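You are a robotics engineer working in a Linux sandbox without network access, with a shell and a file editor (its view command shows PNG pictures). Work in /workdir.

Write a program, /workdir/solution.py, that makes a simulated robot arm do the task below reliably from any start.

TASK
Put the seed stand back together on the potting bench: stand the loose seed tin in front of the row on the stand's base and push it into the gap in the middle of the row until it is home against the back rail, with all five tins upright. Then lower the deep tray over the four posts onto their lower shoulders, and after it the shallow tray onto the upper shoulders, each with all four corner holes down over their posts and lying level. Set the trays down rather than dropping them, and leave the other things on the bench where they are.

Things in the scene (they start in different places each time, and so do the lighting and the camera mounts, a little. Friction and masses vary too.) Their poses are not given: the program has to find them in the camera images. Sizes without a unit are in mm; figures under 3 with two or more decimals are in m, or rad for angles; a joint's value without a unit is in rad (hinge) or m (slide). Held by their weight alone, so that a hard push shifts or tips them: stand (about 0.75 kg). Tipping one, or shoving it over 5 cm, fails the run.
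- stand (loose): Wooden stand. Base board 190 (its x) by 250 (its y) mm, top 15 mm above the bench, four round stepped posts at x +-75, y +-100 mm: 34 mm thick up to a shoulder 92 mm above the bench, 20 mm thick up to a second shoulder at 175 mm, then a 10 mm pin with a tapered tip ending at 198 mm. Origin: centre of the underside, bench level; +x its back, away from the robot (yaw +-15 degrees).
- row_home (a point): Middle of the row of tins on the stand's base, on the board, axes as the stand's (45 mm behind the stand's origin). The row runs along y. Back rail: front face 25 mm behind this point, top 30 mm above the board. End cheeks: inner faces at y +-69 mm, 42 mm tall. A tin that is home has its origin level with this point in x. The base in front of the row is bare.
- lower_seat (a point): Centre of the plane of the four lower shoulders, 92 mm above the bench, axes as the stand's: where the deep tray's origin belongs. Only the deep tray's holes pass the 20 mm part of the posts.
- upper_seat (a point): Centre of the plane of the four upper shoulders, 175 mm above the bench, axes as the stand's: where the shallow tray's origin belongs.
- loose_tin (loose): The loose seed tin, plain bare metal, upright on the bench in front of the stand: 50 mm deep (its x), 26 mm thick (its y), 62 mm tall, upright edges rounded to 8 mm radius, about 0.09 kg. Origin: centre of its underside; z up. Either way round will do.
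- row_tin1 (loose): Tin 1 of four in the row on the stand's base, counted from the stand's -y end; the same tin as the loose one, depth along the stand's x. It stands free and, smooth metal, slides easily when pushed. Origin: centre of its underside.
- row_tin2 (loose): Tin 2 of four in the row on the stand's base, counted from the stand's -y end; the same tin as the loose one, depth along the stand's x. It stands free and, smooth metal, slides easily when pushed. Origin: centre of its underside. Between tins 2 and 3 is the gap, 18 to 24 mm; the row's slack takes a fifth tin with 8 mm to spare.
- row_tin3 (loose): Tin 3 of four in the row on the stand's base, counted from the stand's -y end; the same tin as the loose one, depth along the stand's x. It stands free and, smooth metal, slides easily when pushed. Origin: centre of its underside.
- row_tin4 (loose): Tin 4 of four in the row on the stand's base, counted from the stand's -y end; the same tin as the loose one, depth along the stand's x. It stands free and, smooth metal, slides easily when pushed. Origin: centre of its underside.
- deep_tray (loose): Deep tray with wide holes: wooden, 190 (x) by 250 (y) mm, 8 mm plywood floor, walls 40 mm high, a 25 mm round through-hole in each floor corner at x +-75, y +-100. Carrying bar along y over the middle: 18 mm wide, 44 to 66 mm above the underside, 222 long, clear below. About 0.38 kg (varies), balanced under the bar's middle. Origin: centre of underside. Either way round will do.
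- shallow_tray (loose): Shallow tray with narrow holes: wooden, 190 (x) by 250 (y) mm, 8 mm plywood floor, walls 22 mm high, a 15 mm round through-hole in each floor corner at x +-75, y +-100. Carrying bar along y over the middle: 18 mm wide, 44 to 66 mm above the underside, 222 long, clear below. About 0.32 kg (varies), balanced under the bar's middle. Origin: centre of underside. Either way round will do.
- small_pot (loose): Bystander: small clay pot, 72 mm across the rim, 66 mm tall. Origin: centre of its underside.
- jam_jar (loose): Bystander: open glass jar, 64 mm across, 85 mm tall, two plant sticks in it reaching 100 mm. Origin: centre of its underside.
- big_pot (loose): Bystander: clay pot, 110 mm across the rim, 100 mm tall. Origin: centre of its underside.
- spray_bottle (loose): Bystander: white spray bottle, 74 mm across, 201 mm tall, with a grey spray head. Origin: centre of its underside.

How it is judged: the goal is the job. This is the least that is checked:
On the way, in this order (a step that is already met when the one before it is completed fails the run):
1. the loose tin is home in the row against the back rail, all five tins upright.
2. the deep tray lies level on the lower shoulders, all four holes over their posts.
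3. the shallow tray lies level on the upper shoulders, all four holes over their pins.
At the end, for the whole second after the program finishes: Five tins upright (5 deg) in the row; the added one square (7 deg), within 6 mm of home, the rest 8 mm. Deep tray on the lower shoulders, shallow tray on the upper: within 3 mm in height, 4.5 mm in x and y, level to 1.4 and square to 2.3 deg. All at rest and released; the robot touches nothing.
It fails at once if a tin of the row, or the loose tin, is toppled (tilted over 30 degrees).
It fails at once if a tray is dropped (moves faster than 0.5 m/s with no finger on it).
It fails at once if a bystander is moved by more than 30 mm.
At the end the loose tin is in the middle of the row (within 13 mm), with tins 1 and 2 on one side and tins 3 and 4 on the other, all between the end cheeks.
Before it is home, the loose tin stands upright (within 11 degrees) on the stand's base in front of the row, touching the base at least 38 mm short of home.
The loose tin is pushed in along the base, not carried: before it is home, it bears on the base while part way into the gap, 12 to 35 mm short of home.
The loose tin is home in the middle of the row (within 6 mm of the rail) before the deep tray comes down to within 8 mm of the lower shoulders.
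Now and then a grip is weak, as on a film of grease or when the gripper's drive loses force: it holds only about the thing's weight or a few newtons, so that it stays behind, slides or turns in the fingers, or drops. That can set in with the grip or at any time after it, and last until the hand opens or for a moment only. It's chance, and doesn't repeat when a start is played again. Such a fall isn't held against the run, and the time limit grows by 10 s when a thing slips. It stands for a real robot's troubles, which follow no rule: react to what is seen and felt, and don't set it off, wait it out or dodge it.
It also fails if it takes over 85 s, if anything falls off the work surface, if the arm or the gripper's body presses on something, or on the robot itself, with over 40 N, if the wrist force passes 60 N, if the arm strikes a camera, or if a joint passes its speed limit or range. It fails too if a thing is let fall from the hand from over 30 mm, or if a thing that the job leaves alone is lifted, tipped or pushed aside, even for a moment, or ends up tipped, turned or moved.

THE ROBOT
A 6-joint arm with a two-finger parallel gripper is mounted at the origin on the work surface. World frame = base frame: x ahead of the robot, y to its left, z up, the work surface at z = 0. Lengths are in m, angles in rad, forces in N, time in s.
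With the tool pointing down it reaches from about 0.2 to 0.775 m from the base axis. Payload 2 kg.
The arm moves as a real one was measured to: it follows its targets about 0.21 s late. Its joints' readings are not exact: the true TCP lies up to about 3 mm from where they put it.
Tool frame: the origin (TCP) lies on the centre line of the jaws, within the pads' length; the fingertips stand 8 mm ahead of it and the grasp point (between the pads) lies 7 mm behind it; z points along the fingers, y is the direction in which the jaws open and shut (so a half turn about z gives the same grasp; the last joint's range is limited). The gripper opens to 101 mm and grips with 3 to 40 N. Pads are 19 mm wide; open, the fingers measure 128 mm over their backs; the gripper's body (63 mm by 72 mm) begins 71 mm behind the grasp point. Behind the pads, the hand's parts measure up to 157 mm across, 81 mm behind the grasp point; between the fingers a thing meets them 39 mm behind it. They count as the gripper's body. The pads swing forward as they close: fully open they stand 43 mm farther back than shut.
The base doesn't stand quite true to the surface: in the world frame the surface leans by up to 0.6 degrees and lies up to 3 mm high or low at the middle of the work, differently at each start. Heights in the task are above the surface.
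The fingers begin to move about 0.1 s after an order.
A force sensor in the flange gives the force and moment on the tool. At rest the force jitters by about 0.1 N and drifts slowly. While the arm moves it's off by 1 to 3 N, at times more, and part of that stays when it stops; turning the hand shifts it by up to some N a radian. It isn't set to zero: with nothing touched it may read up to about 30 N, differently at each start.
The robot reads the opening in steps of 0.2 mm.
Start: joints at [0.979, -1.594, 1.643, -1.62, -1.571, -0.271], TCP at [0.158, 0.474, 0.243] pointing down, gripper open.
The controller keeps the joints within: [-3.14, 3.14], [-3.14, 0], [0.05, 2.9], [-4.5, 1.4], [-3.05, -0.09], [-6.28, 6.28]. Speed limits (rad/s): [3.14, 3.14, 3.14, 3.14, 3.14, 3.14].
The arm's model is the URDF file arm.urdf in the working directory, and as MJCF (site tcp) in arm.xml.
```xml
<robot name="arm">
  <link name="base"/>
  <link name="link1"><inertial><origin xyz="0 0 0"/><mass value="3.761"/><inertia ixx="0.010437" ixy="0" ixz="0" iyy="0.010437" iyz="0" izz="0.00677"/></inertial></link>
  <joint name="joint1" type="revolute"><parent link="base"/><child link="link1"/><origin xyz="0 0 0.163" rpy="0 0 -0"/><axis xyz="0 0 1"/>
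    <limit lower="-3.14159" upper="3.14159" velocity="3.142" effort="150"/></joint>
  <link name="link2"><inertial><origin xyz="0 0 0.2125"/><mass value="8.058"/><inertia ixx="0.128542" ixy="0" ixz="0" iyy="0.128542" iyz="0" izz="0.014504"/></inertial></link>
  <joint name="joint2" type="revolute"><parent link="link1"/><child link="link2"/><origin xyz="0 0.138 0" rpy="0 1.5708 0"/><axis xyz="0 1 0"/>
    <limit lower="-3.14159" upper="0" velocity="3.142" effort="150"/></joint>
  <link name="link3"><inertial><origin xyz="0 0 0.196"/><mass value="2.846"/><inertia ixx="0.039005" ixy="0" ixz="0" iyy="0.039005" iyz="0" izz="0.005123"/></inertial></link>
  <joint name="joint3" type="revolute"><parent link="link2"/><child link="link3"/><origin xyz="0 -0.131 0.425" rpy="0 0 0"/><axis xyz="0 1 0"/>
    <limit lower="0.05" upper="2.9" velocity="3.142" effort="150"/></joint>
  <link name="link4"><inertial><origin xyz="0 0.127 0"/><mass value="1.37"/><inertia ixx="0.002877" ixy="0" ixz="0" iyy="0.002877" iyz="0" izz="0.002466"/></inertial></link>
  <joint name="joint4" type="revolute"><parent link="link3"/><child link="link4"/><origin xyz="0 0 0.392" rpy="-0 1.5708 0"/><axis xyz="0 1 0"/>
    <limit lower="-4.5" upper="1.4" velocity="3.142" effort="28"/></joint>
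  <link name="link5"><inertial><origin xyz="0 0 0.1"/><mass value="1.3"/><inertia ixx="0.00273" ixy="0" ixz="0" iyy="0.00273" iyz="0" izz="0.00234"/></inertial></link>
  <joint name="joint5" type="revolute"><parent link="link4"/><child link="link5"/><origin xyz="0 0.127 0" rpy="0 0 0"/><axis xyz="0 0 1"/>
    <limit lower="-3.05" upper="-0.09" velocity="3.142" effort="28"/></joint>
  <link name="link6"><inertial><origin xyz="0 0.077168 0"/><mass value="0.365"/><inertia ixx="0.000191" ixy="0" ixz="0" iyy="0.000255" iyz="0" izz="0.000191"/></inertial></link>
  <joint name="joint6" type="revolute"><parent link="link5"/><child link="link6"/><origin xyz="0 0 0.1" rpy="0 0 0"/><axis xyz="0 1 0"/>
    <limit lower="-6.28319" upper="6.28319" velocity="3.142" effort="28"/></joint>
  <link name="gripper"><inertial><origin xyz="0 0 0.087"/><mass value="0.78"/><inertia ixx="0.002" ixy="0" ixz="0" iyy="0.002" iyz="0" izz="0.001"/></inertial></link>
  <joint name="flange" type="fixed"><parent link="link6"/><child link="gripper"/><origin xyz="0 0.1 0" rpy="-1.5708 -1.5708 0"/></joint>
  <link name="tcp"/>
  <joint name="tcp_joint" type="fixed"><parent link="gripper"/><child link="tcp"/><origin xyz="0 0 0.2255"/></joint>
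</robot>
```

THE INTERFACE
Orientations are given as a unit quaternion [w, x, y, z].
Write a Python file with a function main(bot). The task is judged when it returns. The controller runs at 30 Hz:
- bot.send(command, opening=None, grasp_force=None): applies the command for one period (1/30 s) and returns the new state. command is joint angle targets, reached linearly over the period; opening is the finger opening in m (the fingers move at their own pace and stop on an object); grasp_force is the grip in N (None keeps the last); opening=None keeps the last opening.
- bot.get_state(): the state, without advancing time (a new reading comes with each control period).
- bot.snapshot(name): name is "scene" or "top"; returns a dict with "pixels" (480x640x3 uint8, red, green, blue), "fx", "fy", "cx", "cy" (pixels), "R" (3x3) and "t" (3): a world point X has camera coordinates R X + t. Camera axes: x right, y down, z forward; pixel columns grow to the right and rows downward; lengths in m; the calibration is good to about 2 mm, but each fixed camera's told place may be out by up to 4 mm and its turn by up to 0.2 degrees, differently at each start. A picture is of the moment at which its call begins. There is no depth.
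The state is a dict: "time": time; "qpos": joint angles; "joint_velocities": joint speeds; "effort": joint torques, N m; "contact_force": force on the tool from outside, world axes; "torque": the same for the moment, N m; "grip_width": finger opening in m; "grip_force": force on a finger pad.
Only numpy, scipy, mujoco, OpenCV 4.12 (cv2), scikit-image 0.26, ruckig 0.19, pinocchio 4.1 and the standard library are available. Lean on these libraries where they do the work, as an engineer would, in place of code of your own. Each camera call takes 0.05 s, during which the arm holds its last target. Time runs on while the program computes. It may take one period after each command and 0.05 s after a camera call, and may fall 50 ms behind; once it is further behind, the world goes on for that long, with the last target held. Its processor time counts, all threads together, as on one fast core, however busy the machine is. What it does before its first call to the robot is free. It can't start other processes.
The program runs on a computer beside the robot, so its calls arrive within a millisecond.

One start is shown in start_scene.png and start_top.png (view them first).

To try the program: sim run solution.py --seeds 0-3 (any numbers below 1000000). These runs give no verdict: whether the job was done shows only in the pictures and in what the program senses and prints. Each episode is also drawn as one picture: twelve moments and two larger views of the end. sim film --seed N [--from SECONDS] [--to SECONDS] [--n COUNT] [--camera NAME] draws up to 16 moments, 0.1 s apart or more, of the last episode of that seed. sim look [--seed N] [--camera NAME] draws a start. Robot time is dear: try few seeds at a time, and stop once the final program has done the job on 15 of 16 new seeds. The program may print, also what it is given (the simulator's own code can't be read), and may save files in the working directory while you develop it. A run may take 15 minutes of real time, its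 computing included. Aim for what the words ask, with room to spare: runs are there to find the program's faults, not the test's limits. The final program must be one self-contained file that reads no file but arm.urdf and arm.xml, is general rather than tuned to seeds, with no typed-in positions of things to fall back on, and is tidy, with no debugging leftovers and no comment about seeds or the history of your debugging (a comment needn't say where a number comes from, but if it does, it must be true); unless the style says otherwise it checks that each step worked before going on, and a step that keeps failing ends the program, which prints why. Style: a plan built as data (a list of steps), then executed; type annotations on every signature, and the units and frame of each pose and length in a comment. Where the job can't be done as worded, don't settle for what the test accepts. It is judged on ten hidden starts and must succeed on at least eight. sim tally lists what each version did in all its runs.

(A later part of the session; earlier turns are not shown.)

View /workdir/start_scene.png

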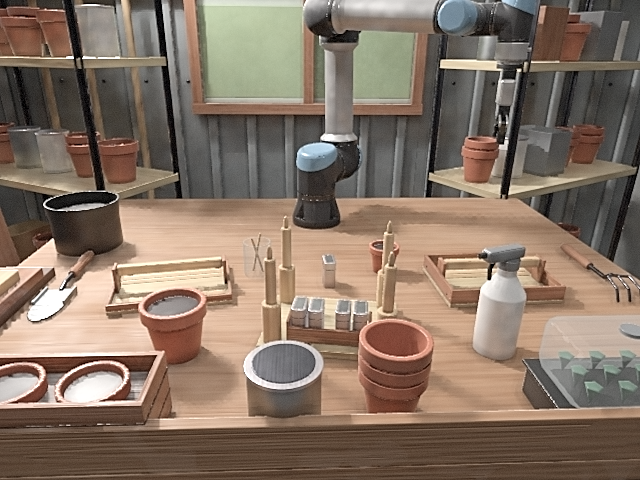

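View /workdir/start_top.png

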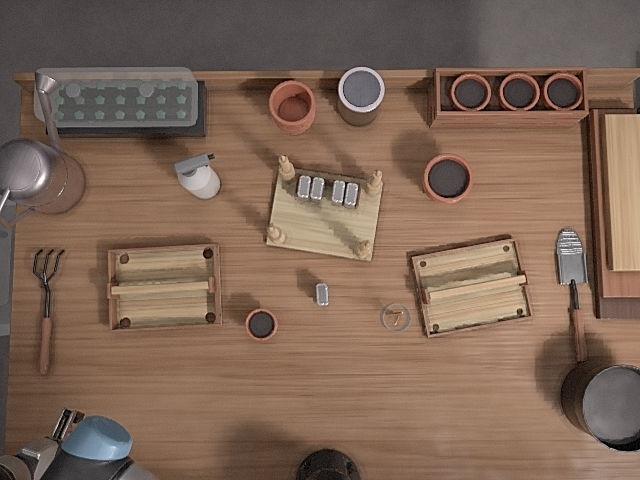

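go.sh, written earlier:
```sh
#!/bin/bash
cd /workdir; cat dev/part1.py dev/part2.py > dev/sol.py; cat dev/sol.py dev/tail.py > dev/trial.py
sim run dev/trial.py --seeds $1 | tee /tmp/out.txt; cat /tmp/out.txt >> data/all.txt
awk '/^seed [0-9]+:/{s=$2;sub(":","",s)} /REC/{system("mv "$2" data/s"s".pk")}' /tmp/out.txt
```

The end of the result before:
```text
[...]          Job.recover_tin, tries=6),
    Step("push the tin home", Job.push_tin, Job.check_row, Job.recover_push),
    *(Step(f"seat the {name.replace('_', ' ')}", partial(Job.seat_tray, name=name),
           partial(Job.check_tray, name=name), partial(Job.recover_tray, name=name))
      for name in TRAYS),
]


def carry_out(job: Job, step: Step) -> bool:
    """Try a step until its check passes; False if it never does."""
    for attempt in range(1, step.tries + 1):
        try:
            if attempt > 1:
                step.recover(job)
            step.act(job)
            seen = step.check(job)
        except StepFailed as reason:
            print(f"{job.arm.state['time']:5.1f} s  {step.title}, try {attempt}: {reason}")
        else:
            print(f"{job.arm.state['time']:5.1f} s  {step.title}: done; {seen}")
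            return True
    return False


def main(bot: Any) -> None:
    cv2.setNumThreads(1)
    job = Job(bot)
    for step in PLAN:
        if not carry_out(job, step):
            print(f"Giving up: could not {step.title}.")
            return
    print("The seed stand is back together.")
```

```bash
cd /workdir && sim film --seed 2006 --from 18 --to 25 --n 8 --camera top; sim film --seed 2005 --from 18 --to 25.5 --n 8 --camera top
```

```bash
cd /workdir && cat dev/part1.py; cat dev/go.sh dev/sh.py dev/t12.py
```

```text
picture: /workdir/pics/part_2_2006.png
picture: /workdir/pics/part_3_2005.png
```

```text
"""Put the seed stand together: push the loose tin into the row, then seat both trays.

Units are m, rad, N and s unless a comment says otherwise. A pose is a 4x4 matrix.
Frames:
  base   the robot's base, the frame of the interface.
  bench  near the base frame, but with z = 0 on the bench top as the cameras see it.
  body   a thing's own frame: origin at the centre of its underside, z up.
  hand   origin at the TCP, z back along the fingers (up), y along the jaws' travel.
"""
from __future__ import annotations

from collections import deque
from dataclasses import dataclass
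from functools import partial
from itertools import product
from typing import Any, Callable, Iterable, Iterator, Sequence

import cv2
import mujoco
import numpy as np
from ruckig import InputParameter, Ruckig, Synchronization, Trajectory
from scipy.optimize import differential_evolution
from scipy.spatial.transform import Rotation

Array = np.ndarray
Pose = np.ndarray

# ---------------------------------------------------------------- the things

# Stand: m, stand frame.
BOARD_HALF = (0.095, 0.125)
BOARD_TOP = 0.015
POSTS = [(x, y) for x in (-0.075, 0.075) for y in (-0.1, 0.1)]
LOWER_SEAT, UPPER_SEAT, PIN_TIP = 0.092, 0.175, 0.198
POST_STEPS = [(0.017, BOARD_TOP, LOWER_SEAT), (0.010, LOWER_SEAT, UPPER_SEAT),
              (0.005, UPPER_SEAT, 0.190)]  # radius, from height, to height
ROW_X, RAIL_X, RAIL_TOP = 0.045, 0.070, 0.045
CHEEK_Y, MEAN_GAP, SLACK = 0.069, 0.021, 0.008
# Tins: m, tin frame.
TIN_HALF = (0.025, 0.013)
TIN_HEIGHT, TIN_CORNER = 0.062, 0.008
# Trays: m, tray frame. Their outline and hole pattern are the stand's.
FLOOR, WALL = 0.008, 0.006
BAR_HALF = (0.009, 0.111)
BAR_BOTTOM, BAR_TOP = 0.044, 0.066
BEVEL = 0.001  # the bar's top face looks this much narrower on each side
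UPRIGHT_HALF = 0.017
WALL_TOP = {"deep_tray": 0.040, "shallow_tray": 0.022}
HOLE_RADIUS = {"deep_tray": 0.0125, "shallow_tray": 0.0075}

TRAYS = ("deep_tray", "shallow_tray")
ROW = ("row_tin1", "row_tin2", "row_tin3", "row_tin4")
TIN = "loose_tin"
CAMERAS = ("top", "scene")
REACH = (0.2, 0.775)  # m from the base axis, tool pointing down


class StepFailed(Exception):
    """A step did not work; the message says why."""


def pose(x: float = 0.0, y: float = 0.0, z: float = 0.0,
         yaw: float = 0.0, pitch: float = 0.0, roll: float = 0.0) -> Pose:
    """The pose with this position (m) and these z-y-x angles (rad)."""
    result = np.eye(4)
    result[:3, :3] = Rotation.from_euler("ZYX", [yaw, pitch, roll]).as_matrix()
    result[:3, 3] = x, y, z
    return result


def coordinates(frame: Pose) -> Array:
    """The inverse of pose(): x, y, z (m), yaw, pitch, roll (rad)."""
    return np.r_[frame[:3, 3], Rotation.from_matrix(frame[:3, :3]).as_euler("ZYX")]


def relative(frame: Pose, other: Pose) -> Pose:
    """The pose of `other` in `frame`; both are given in one common frame."""
    return np.linalg.solve(frame, other)


def transform(frame: Pose, points: Array) -> Array:
    """Points (m) given in `frame`, expressed in the frame that `frame` is given in."""
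    return points @ frame[:3, :3].T + frame[:3, 3]


def facing(frame: Pose, yaw: float) -> Pose:
    """`frame` or its half turn about z, whichever heads nearer to `yaw` (rad, same frame)."""
    ahead = frame[0, 0] * np.cos(yaw) + frame[1, 0] * np.sin(yaw) >= 0
    return frame if ahead else frame @ pose(yaw=np.pi)


# ---------------------------------------------------------------- models for the cameras

SAMPLES = 4  # points on one probe, a short piece of edge that is measured as a whole


class Shape:
    """A thing's visible edges and the solids that can hide edges (m, body frame)."""

    def __init__(self, channels: Sequence[str], cameras: Sequence[str] = CAMERAS) -> None:
        self.channels = channels  # of a Picture: those in which the edges show
        self.cameras = cameras
        self.points = np.empty((0, SAMPLES, 3))
        self.tangents = np.empty((0, SAMPLES, 3))
        self.radii = np.empty(0)  # signed; not zero where a probe is a post's silhouette
        self.votes = np.empty(0)  # how much a probe counts when fits are compared
        self.solids: list[dict[str, Any]] = []
        self.tags = []  # DEV

    def curve(self, corners: Any, radius: float = 0.0, probe: float = 0.012,
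              vote: float = 1.0) -> None:
        """Add the polyline through `corners`, cut into probes about `probe` m long."""
        corners = np.array(corners, float)
        run = np.r_[0, np.cumsum(np.linalg.norm(np.diff(corners, axis=0), axis=1))]
        count = max(1, round(run[-1] / probe))
        marks = np.linspace(0, run[-1], count * SAMPLES + 1)
        knots = np.stack([np.interp(marks, run, axis) for axis in corners.T], -1)
        steps = np.diff(knots, axis=0)
        tangents = steps / np.linalg.norm(steps, axis=1, keepdims=True)
        self.points = np.r_[self.points, (knots[:-1] + steps / 2).reshape(count, SAMPLES, 3)]
        self.tangents = np.r_[self.tangents, tangents.reshape(count, SAMPLES, 3)]
        self.radii = np.r_[self.radii, np.full(count, radius)]
        self.votes = np.r_[self.votes, np.full(count, vote)]
        self.tags += [str(np.round(corners.mean(0) * 1e3).astype(int).tolist()) + (' r%g' % (radius * 1e3) if radius else '') + (' o' if len(corners) > 2 else '')] * count  # DEV

    def rectangle(self, half: Sequence[float], z: float) -> None:
        """Add a level rectangle with these half sizes (m) around the z axis, at height `z`."""
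        ring = [(-1, -1), (1, -1), (1, 1), (-1, 1), (-1, -1)]
        for side in zip(ring, ring[1:]):
            self.curve([(i * half[0], j * half[1], z) for i, j in side])

    def ring(self, centre: Sequence[float], radius: float,
             stretch: Sequence[float] = (0.0, 0.0), vote: float = 1.0) -> None:
        """Add a level circle, its quarters moved apart by `stretch` to a rounded rectangle."""
        angles = (np.arange(33) + 0.5) * np.pi / 16
        unit = np.c_[np.cos(angles), np.sin(angles), np.zeros(33)]
        self.curve(centre + radius * unit + np.sign(unit) * [*stretch, 0], probe=0.008, vote=vote)

    def box(self, low: Sequence[float], high: Sequence[float]) -> None:
        """Add a solid box between two corners, a little thinner so it hides no own edge."""
        self.solids.append(dict(type=mujoco.mjtGeom.mjGEOM_BOX, pos=np.add(low, high) / 2,
                                size=np.abs(np.subtract(high, low)) / 2 - 0.0003))


def cylinder(start: Sequence[float], end: Sequence[float], radius: float) -> dict[str, Any]:
    """A solid cylinder between two points (m, in the frame of the body it is put on)."""
    return dict(type=mujoco.mjtGeom.mjGEOM_CYLINDER, fromto=[*start, *end], size=[radius, 0, 0])


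def stand_shape() -> Shape:
    shape = Shape(("luma",))
    shape.rectangle(BOARD_HALF, BOARD_TOP)
    shape.box((-BOARD_HALF[0], -BOARD_HALF[1], 0), (*BOARD_HALF, BOARD_TOP))
    shape.box((RAIL_X, -CHEEK_Y, BOARD_TOP), (RAIL_X + 0.008, CHEEK_Y, RAIL_TOP))
    for (x, y), (radius, low, high) in product(POSTS, POST_STEPS):
        for side in (-1, 1):
            shape.curve([(x, y, low + 0.003), (x, y, high - 0.002)], side * radius)
        shape.solids.append(cylinder((x, y, low), (x, y, high - 0.0003), radius - 0.0003))
        if high <= UPPER_SEAT:
            shape.ring((x, y, high), radius)
    return shape


def tin_shape() -> Shape:
    shape = Shape(("blue", "grey"), ("top",))
    shape.ring((0, 0, TIN_HEIGHT), TIN_CORNER, np.subtract(TIN_HALF, TIN_CORNER))
    shape.box((-TIN_HALF[0], -TIN_HALF[1], 0), (*TIN_HALF, TIN_HEIGHT))
    return shape


def tray_shape(name: str) -> Shape:
    shape = Shape(("luma",))
    top = WALL_TOP[name]
    (x, y), inner = BOARD_HALF, np.subtract(BOARD_HALF, WALL)
    for half, z in ((BOARD_HALF, 0), (BOARD_HALF, top), (inner, top), (inner, FLOOR)):
        shape.rectangle(half, z)
    shape.rectangle((BAR_HALF[0] - BEVEL, BAR_HALF[1]), BAR_TOP)
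    # Corners and holes count more: unlike the long edges they have no look-alikes beside them.
    for i, j in product((-1, 1), repeat=2):
        shape.curve([(i * x, j * y, 0), (i * x, j * y, top)], probe=0.008, vote=3)
    for post in POSTS:
        shape.ring((*post, FLOOR), HOLE_RADIUS[name], vote=3)
    shape.box((-x, -y, 0), (x, y, FLOOR))
    shape.box((-BAR_HALF[0], -BAR_HALF[1], BAR_BOTTOM), (*BAR_HALF, BAR_TOP))
    for side in (-1, 1):
        shape.box((side * inner[0], -y, 0), (side * x, y, top))
        shape.box((-x, side * inner[1], 0), (x, side * y, top))
        shape.box((-UPRIGHT_HALF, side * BAR_HALF[1], 0), (UPRIGHT_HALF, side * inner[1], BAR_TOP))
    return shape


SHAPES = {"stand": stand_shape(), **{name: tray_shape(name) for name in TRAYS},
          **{name: tin_shape() for name in (*ROW, TIN)}}
# Generous hulls of the arm's links: m, link frames.
ARM_HULLS = {
    "link2": [cylinder((0, 0, -0.06), (0, 0, 0.49), 0.066)],
    "link3": [cylinder((0, 0, 0), (0, 0, 0.392), 0.046),
              cylinder((0, -0.062, 0.392), (0, 0.07, 0.392), 0.044)],
    "link4": [cylinder((0, 0.05, 0), (0, 0.127, 0), 0.044),
              cylinder((0, 0.127, -0.062), (0, 0.127, 0.06), 0.044)],
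    "link5": [cylinder((0, 0, 0.05), (0, 0, 0.1), 0.044),
              cylinder((0, -0.062, 0.1), (0, 0.1, 0.1), 0.044)],
    "gripper": [cylinder((0, 0, 0), (0, 0, 0.15), 0.044),
                dict(type=mujoco.mjtGeom.mjGEOM_BOX, pos=[0, 0, 0.19], size=[0.016, 0.04, 0.046])],
}


class Sightlines:
    """Tells which points a camera can see past the arm and the known things."""

    def __init__(self) -> None:
        spec = mujoco.MjSpec.from_file("arm.xml")
        for link, hulls in ARM_HULLS.items():
            for hull in hulls:
                spec.body(link).add_geom(**hull)
        for name, shape in SHAPES.items():
            body = spec.worldbody.add_body(name=name, mocap=True, pos=[0, 0, -1])
            for solid in shape.solids:
                body.add_geom(**solid)
        self.model = spec.compile()
        self.data = mujoco.MjData(self.model)

    def arrange(self, joints: Array, poses: dict[str, Pose]) -> None:
        """Set the joints (rad) and the things (bench frame; "bench" itself in the base frame)."""
        self.data.qpos[:] = joints
        for index, name in enumerate(SHAPES):
            frame = poses["bench"] @ poses.get(name, pose(z=-1))
            self.data.mocap_pos[index] = frame[:3, 3]
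            mujoco.mju_mat2Quat(self.data.mocap_quat[index], frame[:3, :3].ravel())
        mujoco.mj_kinematics(self.model, self.data)

    def clear(self, eye: Array, points: Array) -> Array:
        """Whether each of `points` is in sight from `eye` (m, base frame)."""
        rays = points.reshape(-1, 3) - eye
        length = np.linalg.norm(rays, axis=1)
        hit, geoms = np.empty(len(rays)), np.empty(len(rays), np.int32)
        mujoco.mj_multiRay(self.model, self.data, eye, (rays / length[:, None]).ravel(), None,
                           True, -1, geoms, hit, None, len(rays), 10.0)
        return ((hit < 0) | (hit > length - 0.002)).reshape(points.shape[:-1])


# ---------------------------------------------------------------- seeing

class Picture:
    """One camera's snapshot, split into the channels used."""

    def __init__(self, shot: dict[str, Any]) -> None:
        self.focal = np.array([shot["fx"], shot["fy"]])  # pixels
        self.centre = np.array([shot["cx"], shot["cy"]])  # pixels
        self.told = np.eye(4)  # the camera's told pose, base frame
        self.told[:3, :3] = np.transpose(shot["R"])
        self.told[:3, 3] = -self.told[:3, :3] @ shot["t"]
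        rgb = cv2.GaussianBlur(shot["pixels"].astype(np.float32), (0, 0), 0.6)
        rgb += 20  # tames ratios in the dark
        self.channels = dict(zip(("red", "green", "blue"), cv2.split(rgb)),
                             luma=cv2.cvtColor(rgb, cv2.COLOR_RGB2GRAY),
                             grey=100 * rgb[..., 2] / rgb[..., 0])  # high on metal, low on wood

    def project(self, points: Array) -> Array:
        """Pixel positions of `points` (m, camera frame)."""
        return points[..., :2] / points[..., 2:] * self.focal + self.centre

    def sample(self, channel: str, pixels: Array) -> Array:
        """A channel's values at pixel positions."""
        table = pixels.reshape(len(pixels), -1, 2).astype(np.float32)
        values = cv2.remap(self.channels[channel], table, None, cv2.INTER_CUBIC,
                           borderMode=cv2.BORDER_REPLICATE)
        return values.reshape(pixels.shape[:-1])


@dataclass
class Probes:
    """A thing's probes in one picture, with the edge strength across each of them."""
    camera: str
    name: str
    points: Array    # middles: m, body frame
    pixels: Array    # where the middles were expected: pixels
    normals: Array   # unit vectors in the picture
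    offsets: Array   # where the strength was taken: pixels along the normals
    strength: Array  # per probe and offset: relative change of brightness per pixel
    votes: Array     # the probes' weights, adding up to one
    tags: Any = None  # DEV


PROFILE_STEP = 0.25  # pixels
EDGE_NOISE = 0.3     # pixels
FAINT_EDGE = 0.04    # relative change of brightness per pixel
PLAUSIBLE, SURE = 0.4, 0.5  # grades of a fit's support, the share of its probes on an edge
# How far a pose may be out: x, y, z (m), yaw, pitch, roll (rad), in its own frame.
CAMERA_DOUBT = (0.0025, 0.0025, 0.0025, 0.002, 0.002, 0.002)
BENCH_DOUBT = (0, 0, 0.004, 0, 0.006, 0.006)
LYING_DOUBT = (0.01, 0.01, 0, 0.1, 0, 0)
HELD_DOUBT = (0.005, 0.005, 0.005, 0.02, 0.002, 0.05)  # the jaws fix a tray's pitch
FREE_DOUBT = (0.005, 0.005, 0.005, 0.05, 0.05, 0.05)
BEFORE_STAND = ((-0.42, -0.09), (-0.3, 0.3))  # x and y ranges: m, stand frame
MAP_STEP = 0.0025  # m per cell of an overhead map


def cells(xs: Array, ys: Array, z: float) -> Array:
    """The level grid of points with these coordinates (m)."""
    return np.stack(np.broadcast_arrays(xs[:, None], ys[None, :], z), -1)


def spread(*spans: tuple[float, float]) -> Array:
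    """Every combination of offsets, each given as (how far either way, step)."""
    axes = [np.arange(-round(far / step), round(far / step) + 1) * step for far, step in spans]
    return np.stack(np.meshgrid(*axes, indexing="ij"), -1).reshape(-1, len(spans))


def patch_scores(image: Array, half: Sequence[float], yaws: Array) -> Array:
    """Per yaw (rad) and cell of an overhead map: the mean of `image` over a rectangle with
    these half sizes (m), less the mean just around it."""
    margin = 0.012
    size = int((np.hypot(*half) + margin) / MAP_STEP) + 1
    axis = np.arange(-size, size + 1) * MAP_STEP
    scores = []
    for yaw in yaws:
        outside = (np.abs(transform(pose(yaw=-yaw), cells(axis, axis, 0))[..., :2]) - half).max(-1)
        inside = np.clip(0.5 - outside / MAP_STEP, 0, 1)
        around = (outside > 0.002) & (outside < margin)
        kernel = (inside / inside.sum() - around / around.sum()).astype(np.float32)
< truncated lines 322-477 >
...ells which tray this is.
            sizes = [(*self.centre_on_holes(place, HOLE_RADIUS[name]), name) for name in TRAYS]
            contrast, frame, name = max(sizes, key=lambda size: size[0])
            if name in names:
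                self.poses[name] = frame
                fits.append((contrast * self.fit_from_above(name), self.poses.pop(name), name))
            self.dbg.append((name[:4], np.round([z[0] for z in sizes], 2).tolist(), round(fits[-1][0] / contrast, 2) if name in names else None))  # DEV
        for score, frame, name in sorted(fits, key=lambda fit: fit[0]):
            if score > 0.15:
                self.poses[name] = frame
        return all(name in self.poses for name in names)

    def centre_on_holes(self, tray: Pose, radius: float) -> tuple[float, Pose]:
        """The best contrast between holes of `radius` (m) and their rims for a tray that lies
        near `tray`, and the pose that gives it (bench frame)."""
        moves = spread((0.006, 0.001), (0.006, 0.001), (0.04, 0.008))  # x, y (m), yaw (rad)
        posts = np.array(POSTS) @ [1, 1j]
        circle = np.exp(np.arange(8) * np.pi / 4 * 1j)
        contrast = np.zeros(len(moves))
        for side in (-1, 1):
            ring = (posts[:, None] + (radius + side * 0.0025) * circle).ravel()
            flat = ring * np.exp(moves[:, 2:] * 1j) + moves[:, :1] + moves[:, 1:2] * 1j
            points = np.stack(np.broadcast_arrays(flat.real, flat.imag, FLOOR), -1)
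            contrast += side * self.overhead("luma", transform(tray, points)).mean(1)
        x, y, yaw = moves[contrast.argmax()]
        return float(contrast.max()), tray @ pose(x, y, 0, yaw)

    # Measuring: model edges drawn onto the edges in the pictures.

    def probes(self, name: str, cameras: Iterable[str], reach: float) -> list[Probes]:
        """Edge strength within `reach` pixels of the edges of `name` that are in sight."""
        shape, body = SHAPES[name], self.poses[name]
        offsets = np.arange(-reach, reach + PROFILE_STEP / 2, PROFILE_STEP)
        result = []
        for camera in (each for each in cameras if each in shape.cameras):
            picture = self.pictures[camera]
            eye = relative(self.poses["bench"] @ body, self.poses[camera])[:3, 3]
            across = np.cross(shape.points - eye, [0, 0, 1])
            across /= np.linalg.norm(across, axis=-1, keepdims=True)
            points = shape.points + shape.radii[:, None, None] * across
            pixels = self.project(camera, transform(body, points))
            along = self.project(camera, transform(body, points + 0.001 * shape.tangents)) - pixels
            scale = np.linalg.norm(along, axis=-1, keepdims=True)  # pixels per mm
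            normals = along[..., ::-1] * [1, -1] / (scale + 1e-9)
            keep = (self.in_sight(camera, transform(body, points[:, [0, -1]])).all(1)
                    & (scale.min((1, 2)) > 0.15)
                    & (np.abs(pixels - picture.centre) < picture.centre - 10).all((1, 2)))
            if not keep.any():
                continue
            marks = np.arange(-reach - 0.5, reach + 0.6, PROFILE_STEP)
            lines = pixels[keep, :, None] + marks[:, None] * normals[keep, :, None]
            profiles = np.array([picture.sample(each, lines).mean(1) for each in shape.channels])
            profiles /= profiles.mean(2, keepdims=True)
            span = round(1 / PROFILE_STEP)
            middles, normal = points[keep].mean(1), normals[keep].mean(1)
            result.append(Probes(
                camera, name, middles, self.project(camera, transform(body, middles)),
                normal / np.linalg.norm(normal, axis=1, keepdims=True), offsets,
                np.linalg.norm(profiles[..., span:] - profiles[..., :-span], axis=0),
                shape.votes[keep] / shape.votes[keep].sum()))
            result[-1].tags = np.array(shape.tags)[keep]  # DEV
        return result

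    def shifts(self, sets: Sequence[Probes], poses: dict[str, Pose]) -> Array:
        """How far each probe lies along its normal (pixels) with the things at `poses`."""
        parts = []
        for each in sets:
            view = relative(poses[each.camera], poses["bench"] @ poses[each.name])
            pixels = self.pictures[each.camera].project(transform(view, each.points))
            parts.append(((pixels - each.pixels) * each.normals).sum(1))
        return np.concatenate(parts)

    def slopes(self, sets: Sequence[Probes], unknowns: Sequence[tuple[str, int]]) -> Array:
        """Pixels each probe shifts per unit of each (pose's name, coordinate's index)."""
        nudge = 1e-5
        return np.stack([
            self.shifts(sets, {**self.poses, name: self.poses[name] @ pose(*nudge * np.eye(6)[i])})
            for name, i in unknowns], 1) / nudge

    def snap(self, name: str, cameras: Sequence[str], moving: str | None = None,
             **spans: tuple[float, float]) -> None:
        """Try a grid of moves (m, rad, own frame) of `name`, or of `moving`, and make the one
        that lays the edges of `name` best on the pictures'."""
        moving = moving or name
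        axes = [("x", "y", "z", "yaw", "pitch", "roll").index(axis) for axis in spans]
        reach = 14.0
        sets = self.probes(name, cameras, reach)
        if not sets:
            return
        match = np.tanh(np.concatenate([each.strength for each in sets]) / (4 * FAINT_EDGE))
        moves = spread(*spans.values())
        shifts = (moves @ self.slopes(sets, [(moving, i) for i in axes]).T).astype(np.float32)
        rows = np.broadcast_to(np.arange(len(match), dtype=np.float32), shifts.shape)
        scores = cv2.remap(match, (shifts + reach) / PROFILE_STEP, rows.copy(),
                           cv2.INTER_NEAREST) @ np.concatenate([each.votes for each in sets])
        best = dict(zip(spans, moves[scores.argmax()]))
        self.poses[moving] = self.poses[moving] @ pose(**best)

    def search(self, name: str, spans: Sequence[float], attempt: int) -> None:
        """Like snap(), over all moves within `spans` (x, y, z in m, yaw, pitch, roll in rad;
        own frame), by differential evolution."""
        sets, start = self.probes(name, CAMERAS, 1.0), self.poses[name]
        gradients = {}
        for each in sets:
            image = cv2.GaussianBlur(np.log(self.pictures[each.camera].channels["luma"]), (0, 0), 1)
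            gradients[each.camera] = cv2.merge(
                [cv2.Sobel(image, -1, *order, scale=1 / 8) for order in ((1, 0), (0, 1))])

        def mismatch(moves: Array) -> Array:
            turns = Rotation.from_euler("ZYX", moves[3:].T).as_matrix().transpose(0, 2, 1)
            total = np.zeros(len(turns))
            for each in sets:
                points = transform(start, each.points[::2] @ turns + moves[:3].T[:, None])
                pixels = self.project(each.camera, points).astype(np.float32)
                gradient = cv2.remap(gradients[each.camera], pixels, None, cv2.INTER_LINEAR)
                across = np.einsum("mpi,pi->mp", gradient, each.normals[::2])
                total -= np.tanh(np.abs(across) / (2 * FAINT_EDGE)).mean(1)
            return total

        best = differential_evolution(mismatch, [(-far, far) for far in spans], popsize=40,
                                      maxiter=80, tol=0, mutation=(0.3, 0.8), recombination=0.9,
                                      strategy="randtobest1bin", polish=False, vectorized=True,
                                      updating="deferred", rng=attempt)
        self.poses[name] = start @ pose(*best.x)

    def refine(self, doubts: dict[str, Sequence[float]], names: Sequence[str],
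               cameras: Sequence[str] = CAMERAS,
               moved: dict[str, Array] | None = None) -> dict[str, dict[str, float]]:
        """Adjust the poses in `doubts` to the edges of `names` by robust least squares;
        `moved` holds moves (m, rad, own frame) already made from the most likely poses.
        Returns the support: per name and camera, the share of probes that lie on an edge."""
        unknowns = [(name, i) for name, doubt in doubts.items() for i in np.flatnonzero(doubt)]
        sigma = np.array([doubts[name][i] for name, i in unknowns])
        total = np.array([(moved or {}).get(name, np.zeros(6))[i] for name, i in unknowns]) / sigma
        support = {name: dict.fromkeys(SHAPES[name].cameras, 0.0) for name in names}
        for reach in (2.0, 1.5, 1.25):
            sets = [each for name in names for each in self.probes(name, cameras, reach)]
            if not sets:
                return support
            strength = np.concatenate([each.strength for each in sets])
            peak = strength.argmax(1)
            inner = np.clip(peak, 1, strength.shape[1] - 2)
            before, top, after = (strength[np.arange(len(peak)), inner + k] for k in (-1, 0, 1))
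            between = (before - after) / np.minimum(2 * (before - 2 * top + after), -1e-9)
            found = sets[0].offsets[inner] + np.clip(between, -0.5, 0.5) * PROFILE_STEP
            weight = (peak == inner) * top ** 2 / (top ** 2 + FAINT_EDGE ** 2)
            slopes = self.slopes(sets, unknowns) * sigma
            step = robust_solve(slopes / EDGE_NOISE, found / EDGE_NOISE, weight, total)
            total += step
            for (name, i), amount in zip(unknowns, step * sigma):
                self.poses[name] = self.poses[name] @ pose(*amount * np.eye(6)[i])
        on_edge = (weight > 0.5) & (np.abs(found - slopes @ step) < 0.7)
        parts = np.split(on_edge, np.cumsum([len(each.points) for each in sets])[:-1])
        self.last = (sets, found - slopes @ step, weight)  # DEV
        for each, part in zip(sets, parts):
            support[each.name][each.camera] = float(part @ each.votes)
        return support

    def measure_tray(self, name: str, doubt: Sequence[float]) -> float:
        """Measure a tray that is within about 8 mm of its noted pose, and return the mean of
        the cameras' supports. Its many parallel edges can mislead, most of all in the scene
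        camera's depth, so the fit is started from several depths."""
        self.snap(name, CAMERAS, x=(0.008, 0.001), y=(0.008, 0.001), z=(0.006, 0.001))
        self.snap(name, CAMERAS, y=(0.003, 0.001), z=(0.003, 0.001), yaw=(0.01, 0.005),
                  roll=(0.06, 0.006))
        start, fits = self.poses[name], []
        sight = relative(self.poses["bench"], self.poses["scene"])[:3, 3] - start[:3, 3]
        for depth in (0.0, -0.003, 0.003):
            self.poses[name] = pose(*depth * sight / np.linalg.norm(sight)) @ start
            fits.append((self.refine({name: doubt}, [name])[name].values(), self.poses[name]))
        support, self.poses[name] = max(fits, key=lambda fit: sum(fit[0]))
        self.sup = np.round(list(support), 2)  # DEV
        return float(np.mean(list(support)))

    def hunt_tray(self, name: str, centre: Pose, spans: Sequence[float]) -> bool:
        """Whether a tray is found within `spans` (see search()) of `centre` (bench frame)."""
        for attempt in range(3):
            self.poses[name] = centre
            self.search(name, spans, attempt)
            self.snap(name, CAMERAS, x=(0.004, 0.001), z=(0.008, 0.001), yaw=(0.02, 0.01),
                      pitch=(0.08, 0.008))
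            support = self.measure_tray(name, FREE_DOUBT)
            print('   hunt', support, np.round(coordinates(relative(self.poses['stand'], self.poses[name])) * ([1e3] * 3 + [57.3] * 3), 1))  # DEV
            if support > SURE:
                return True
        return False

    def survey(self) -> dict[str, dict[str, float]]:
        """Find everything, then fit the things, the bench's lean and both cameras together."""
        if not self.find_stand():
            raise StepFailed("the stand is not to be seen")
        if not self.find_tin(0, *BEFORE_STAND):
            raise StepFailed("no tin stands in front of the stand")
        if not self.find_trays(TRAYS):
            raise StepFailed("the two trays do not lie on the bench")
        self.snap("stand", ("scene",), "scene", pitch=(0.024, 0.001), roll=(0.024, 0.001))
        turned = coordinates(relative(self.pictures["scene"].told, self.poses["scene"]))
        doubts = {"bench": BENCH_DOUBT, **dict.fromkeys(CAMERAS, CAMERA_DOUBT),
                  **dict.fromkeys(SHAPES, LYING_DOUBT)}
        return self.refine(doubts, list(SHAPES), moved={"scene": turned})


def robust_solve(slopes: Array, found: Array, weight: Array, total: Array) -> Array:
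    """The step for which slopes @ step is near `found` (Cauchy loss, by reweighting) while
    total + step stays near zero. All in standard deviations."""
    step = np.zeros(len(total))
    for scale in (6, 4, 3, 2, 1.5, 1.5, 1.5, 1.5):
        weighted = slopes.T * (weight / (1 + ((found - slopes @ step) / scale) ** 2))
        step = np.linalg.solve(weighted @ slopes + np.eye(len(step)), weighted @ found - total)
    return step
#!/bin/bash
cd /workdir; cat dev/part1.py dev/part2.py > dev/sol.py; cat dev/sol.py dev/tail.py > dev/trial.py
sim run dev/trial.py --seeds $1 | tee /tmp/out.txt; cat /tmp/out.txt >> data/all.txt
awk '/^seed [0-9]+:/{s=$2;sub(":","",s)} /REC/{system("mv "$2" data/s"s".pk")}' /tmp/out.txt
import sys,pickle,numpy as np,cv2
ims=[]
for a in sys.argv[1:]:
    seed,t=a.split('@');log,shots=pickle.load(open('data/s%s.pk'%seed,'rb'))
    g=lambda c:min((s for s in shots if s[0]==c),key=lambda s:abs(s[1]['time']-float(t)))[2]['pixels'][...,::-1]
    ims.append(cv2.resize(np.hstack([g('top')[120:300,210:430],g('scene')[190:370,220:460]]),None,fx=3,fy=3,interpolation=cv2.INTER_CUBIC))
cv2.imwrite('pics/z.png',np.vstack(ims))
import sys,re; sys.path.insert(0,'dev')
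from t3 import *
import probe
def setch(c):
    for n in (*ROW,TIN): SHAPES[n].channels=c
for f in sorted(glob.glob('data/s*.pk')):
    seed=re.findall(r'\d+',f)[0];S=load(seed);o='%4s'%seed
    low=[s for s in S if abs(probe.fk(s[0]['qpos'])[0][2]-.125)<.015]
    for ch in (('blue',),('grey',),('blue','grey')):
        setch(ch);E=Eyes();show(E,S[0]);r=E.survey();on=lambda n:coordinates(facing(relative(E.poses['stand'],E.poses[n]),0))*U
        o+=' | gap %4.1f row %.2f'%((on('row_tin2')[1]+on('row_tin3')[1])/2,min(r[n]['top'] for n in ROW))
        done=len(S)>6 and seed not in('1005',)
        show(E,low[-2] if done else low[-1]);E.refine({'stand':LYING_DOUBT},['stand']);E.dbg.clear();a=E.find_tin(BOARD_TOP,(-.125,.018),(-.1,.1));c=on(TIN)
        o+=' y %4.1f yaw %4.1f %.2f %.2f'%(c[1],c[3],*E.dbg[0][1:])
        if done:
            show(E,low[-1]);E.refine({'stand':LYING_DOUBT},['stand']);x,l=E.find_lid(c[1]/1e3);E.poses[TIN]=E.poses['stand']@pose(x,c[1]/1e3,BOARD_TOP)
            for n,p in zip(ROW,(-2,-1,1,2)): E.poses[n]=E.poses['stand']@pose(x,p*.027,BOARD_TOP)
            E.snap(TIN,CAMERAS,y=(.004,.001),yaw=(.15,.03));E.fit_from_above(TIN);o+=' home %4.1f'%on(TIN)[3]
    print(o,'lid %.2f'%l if done else '')
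```

View /workdir/pics/part_2_2006.png

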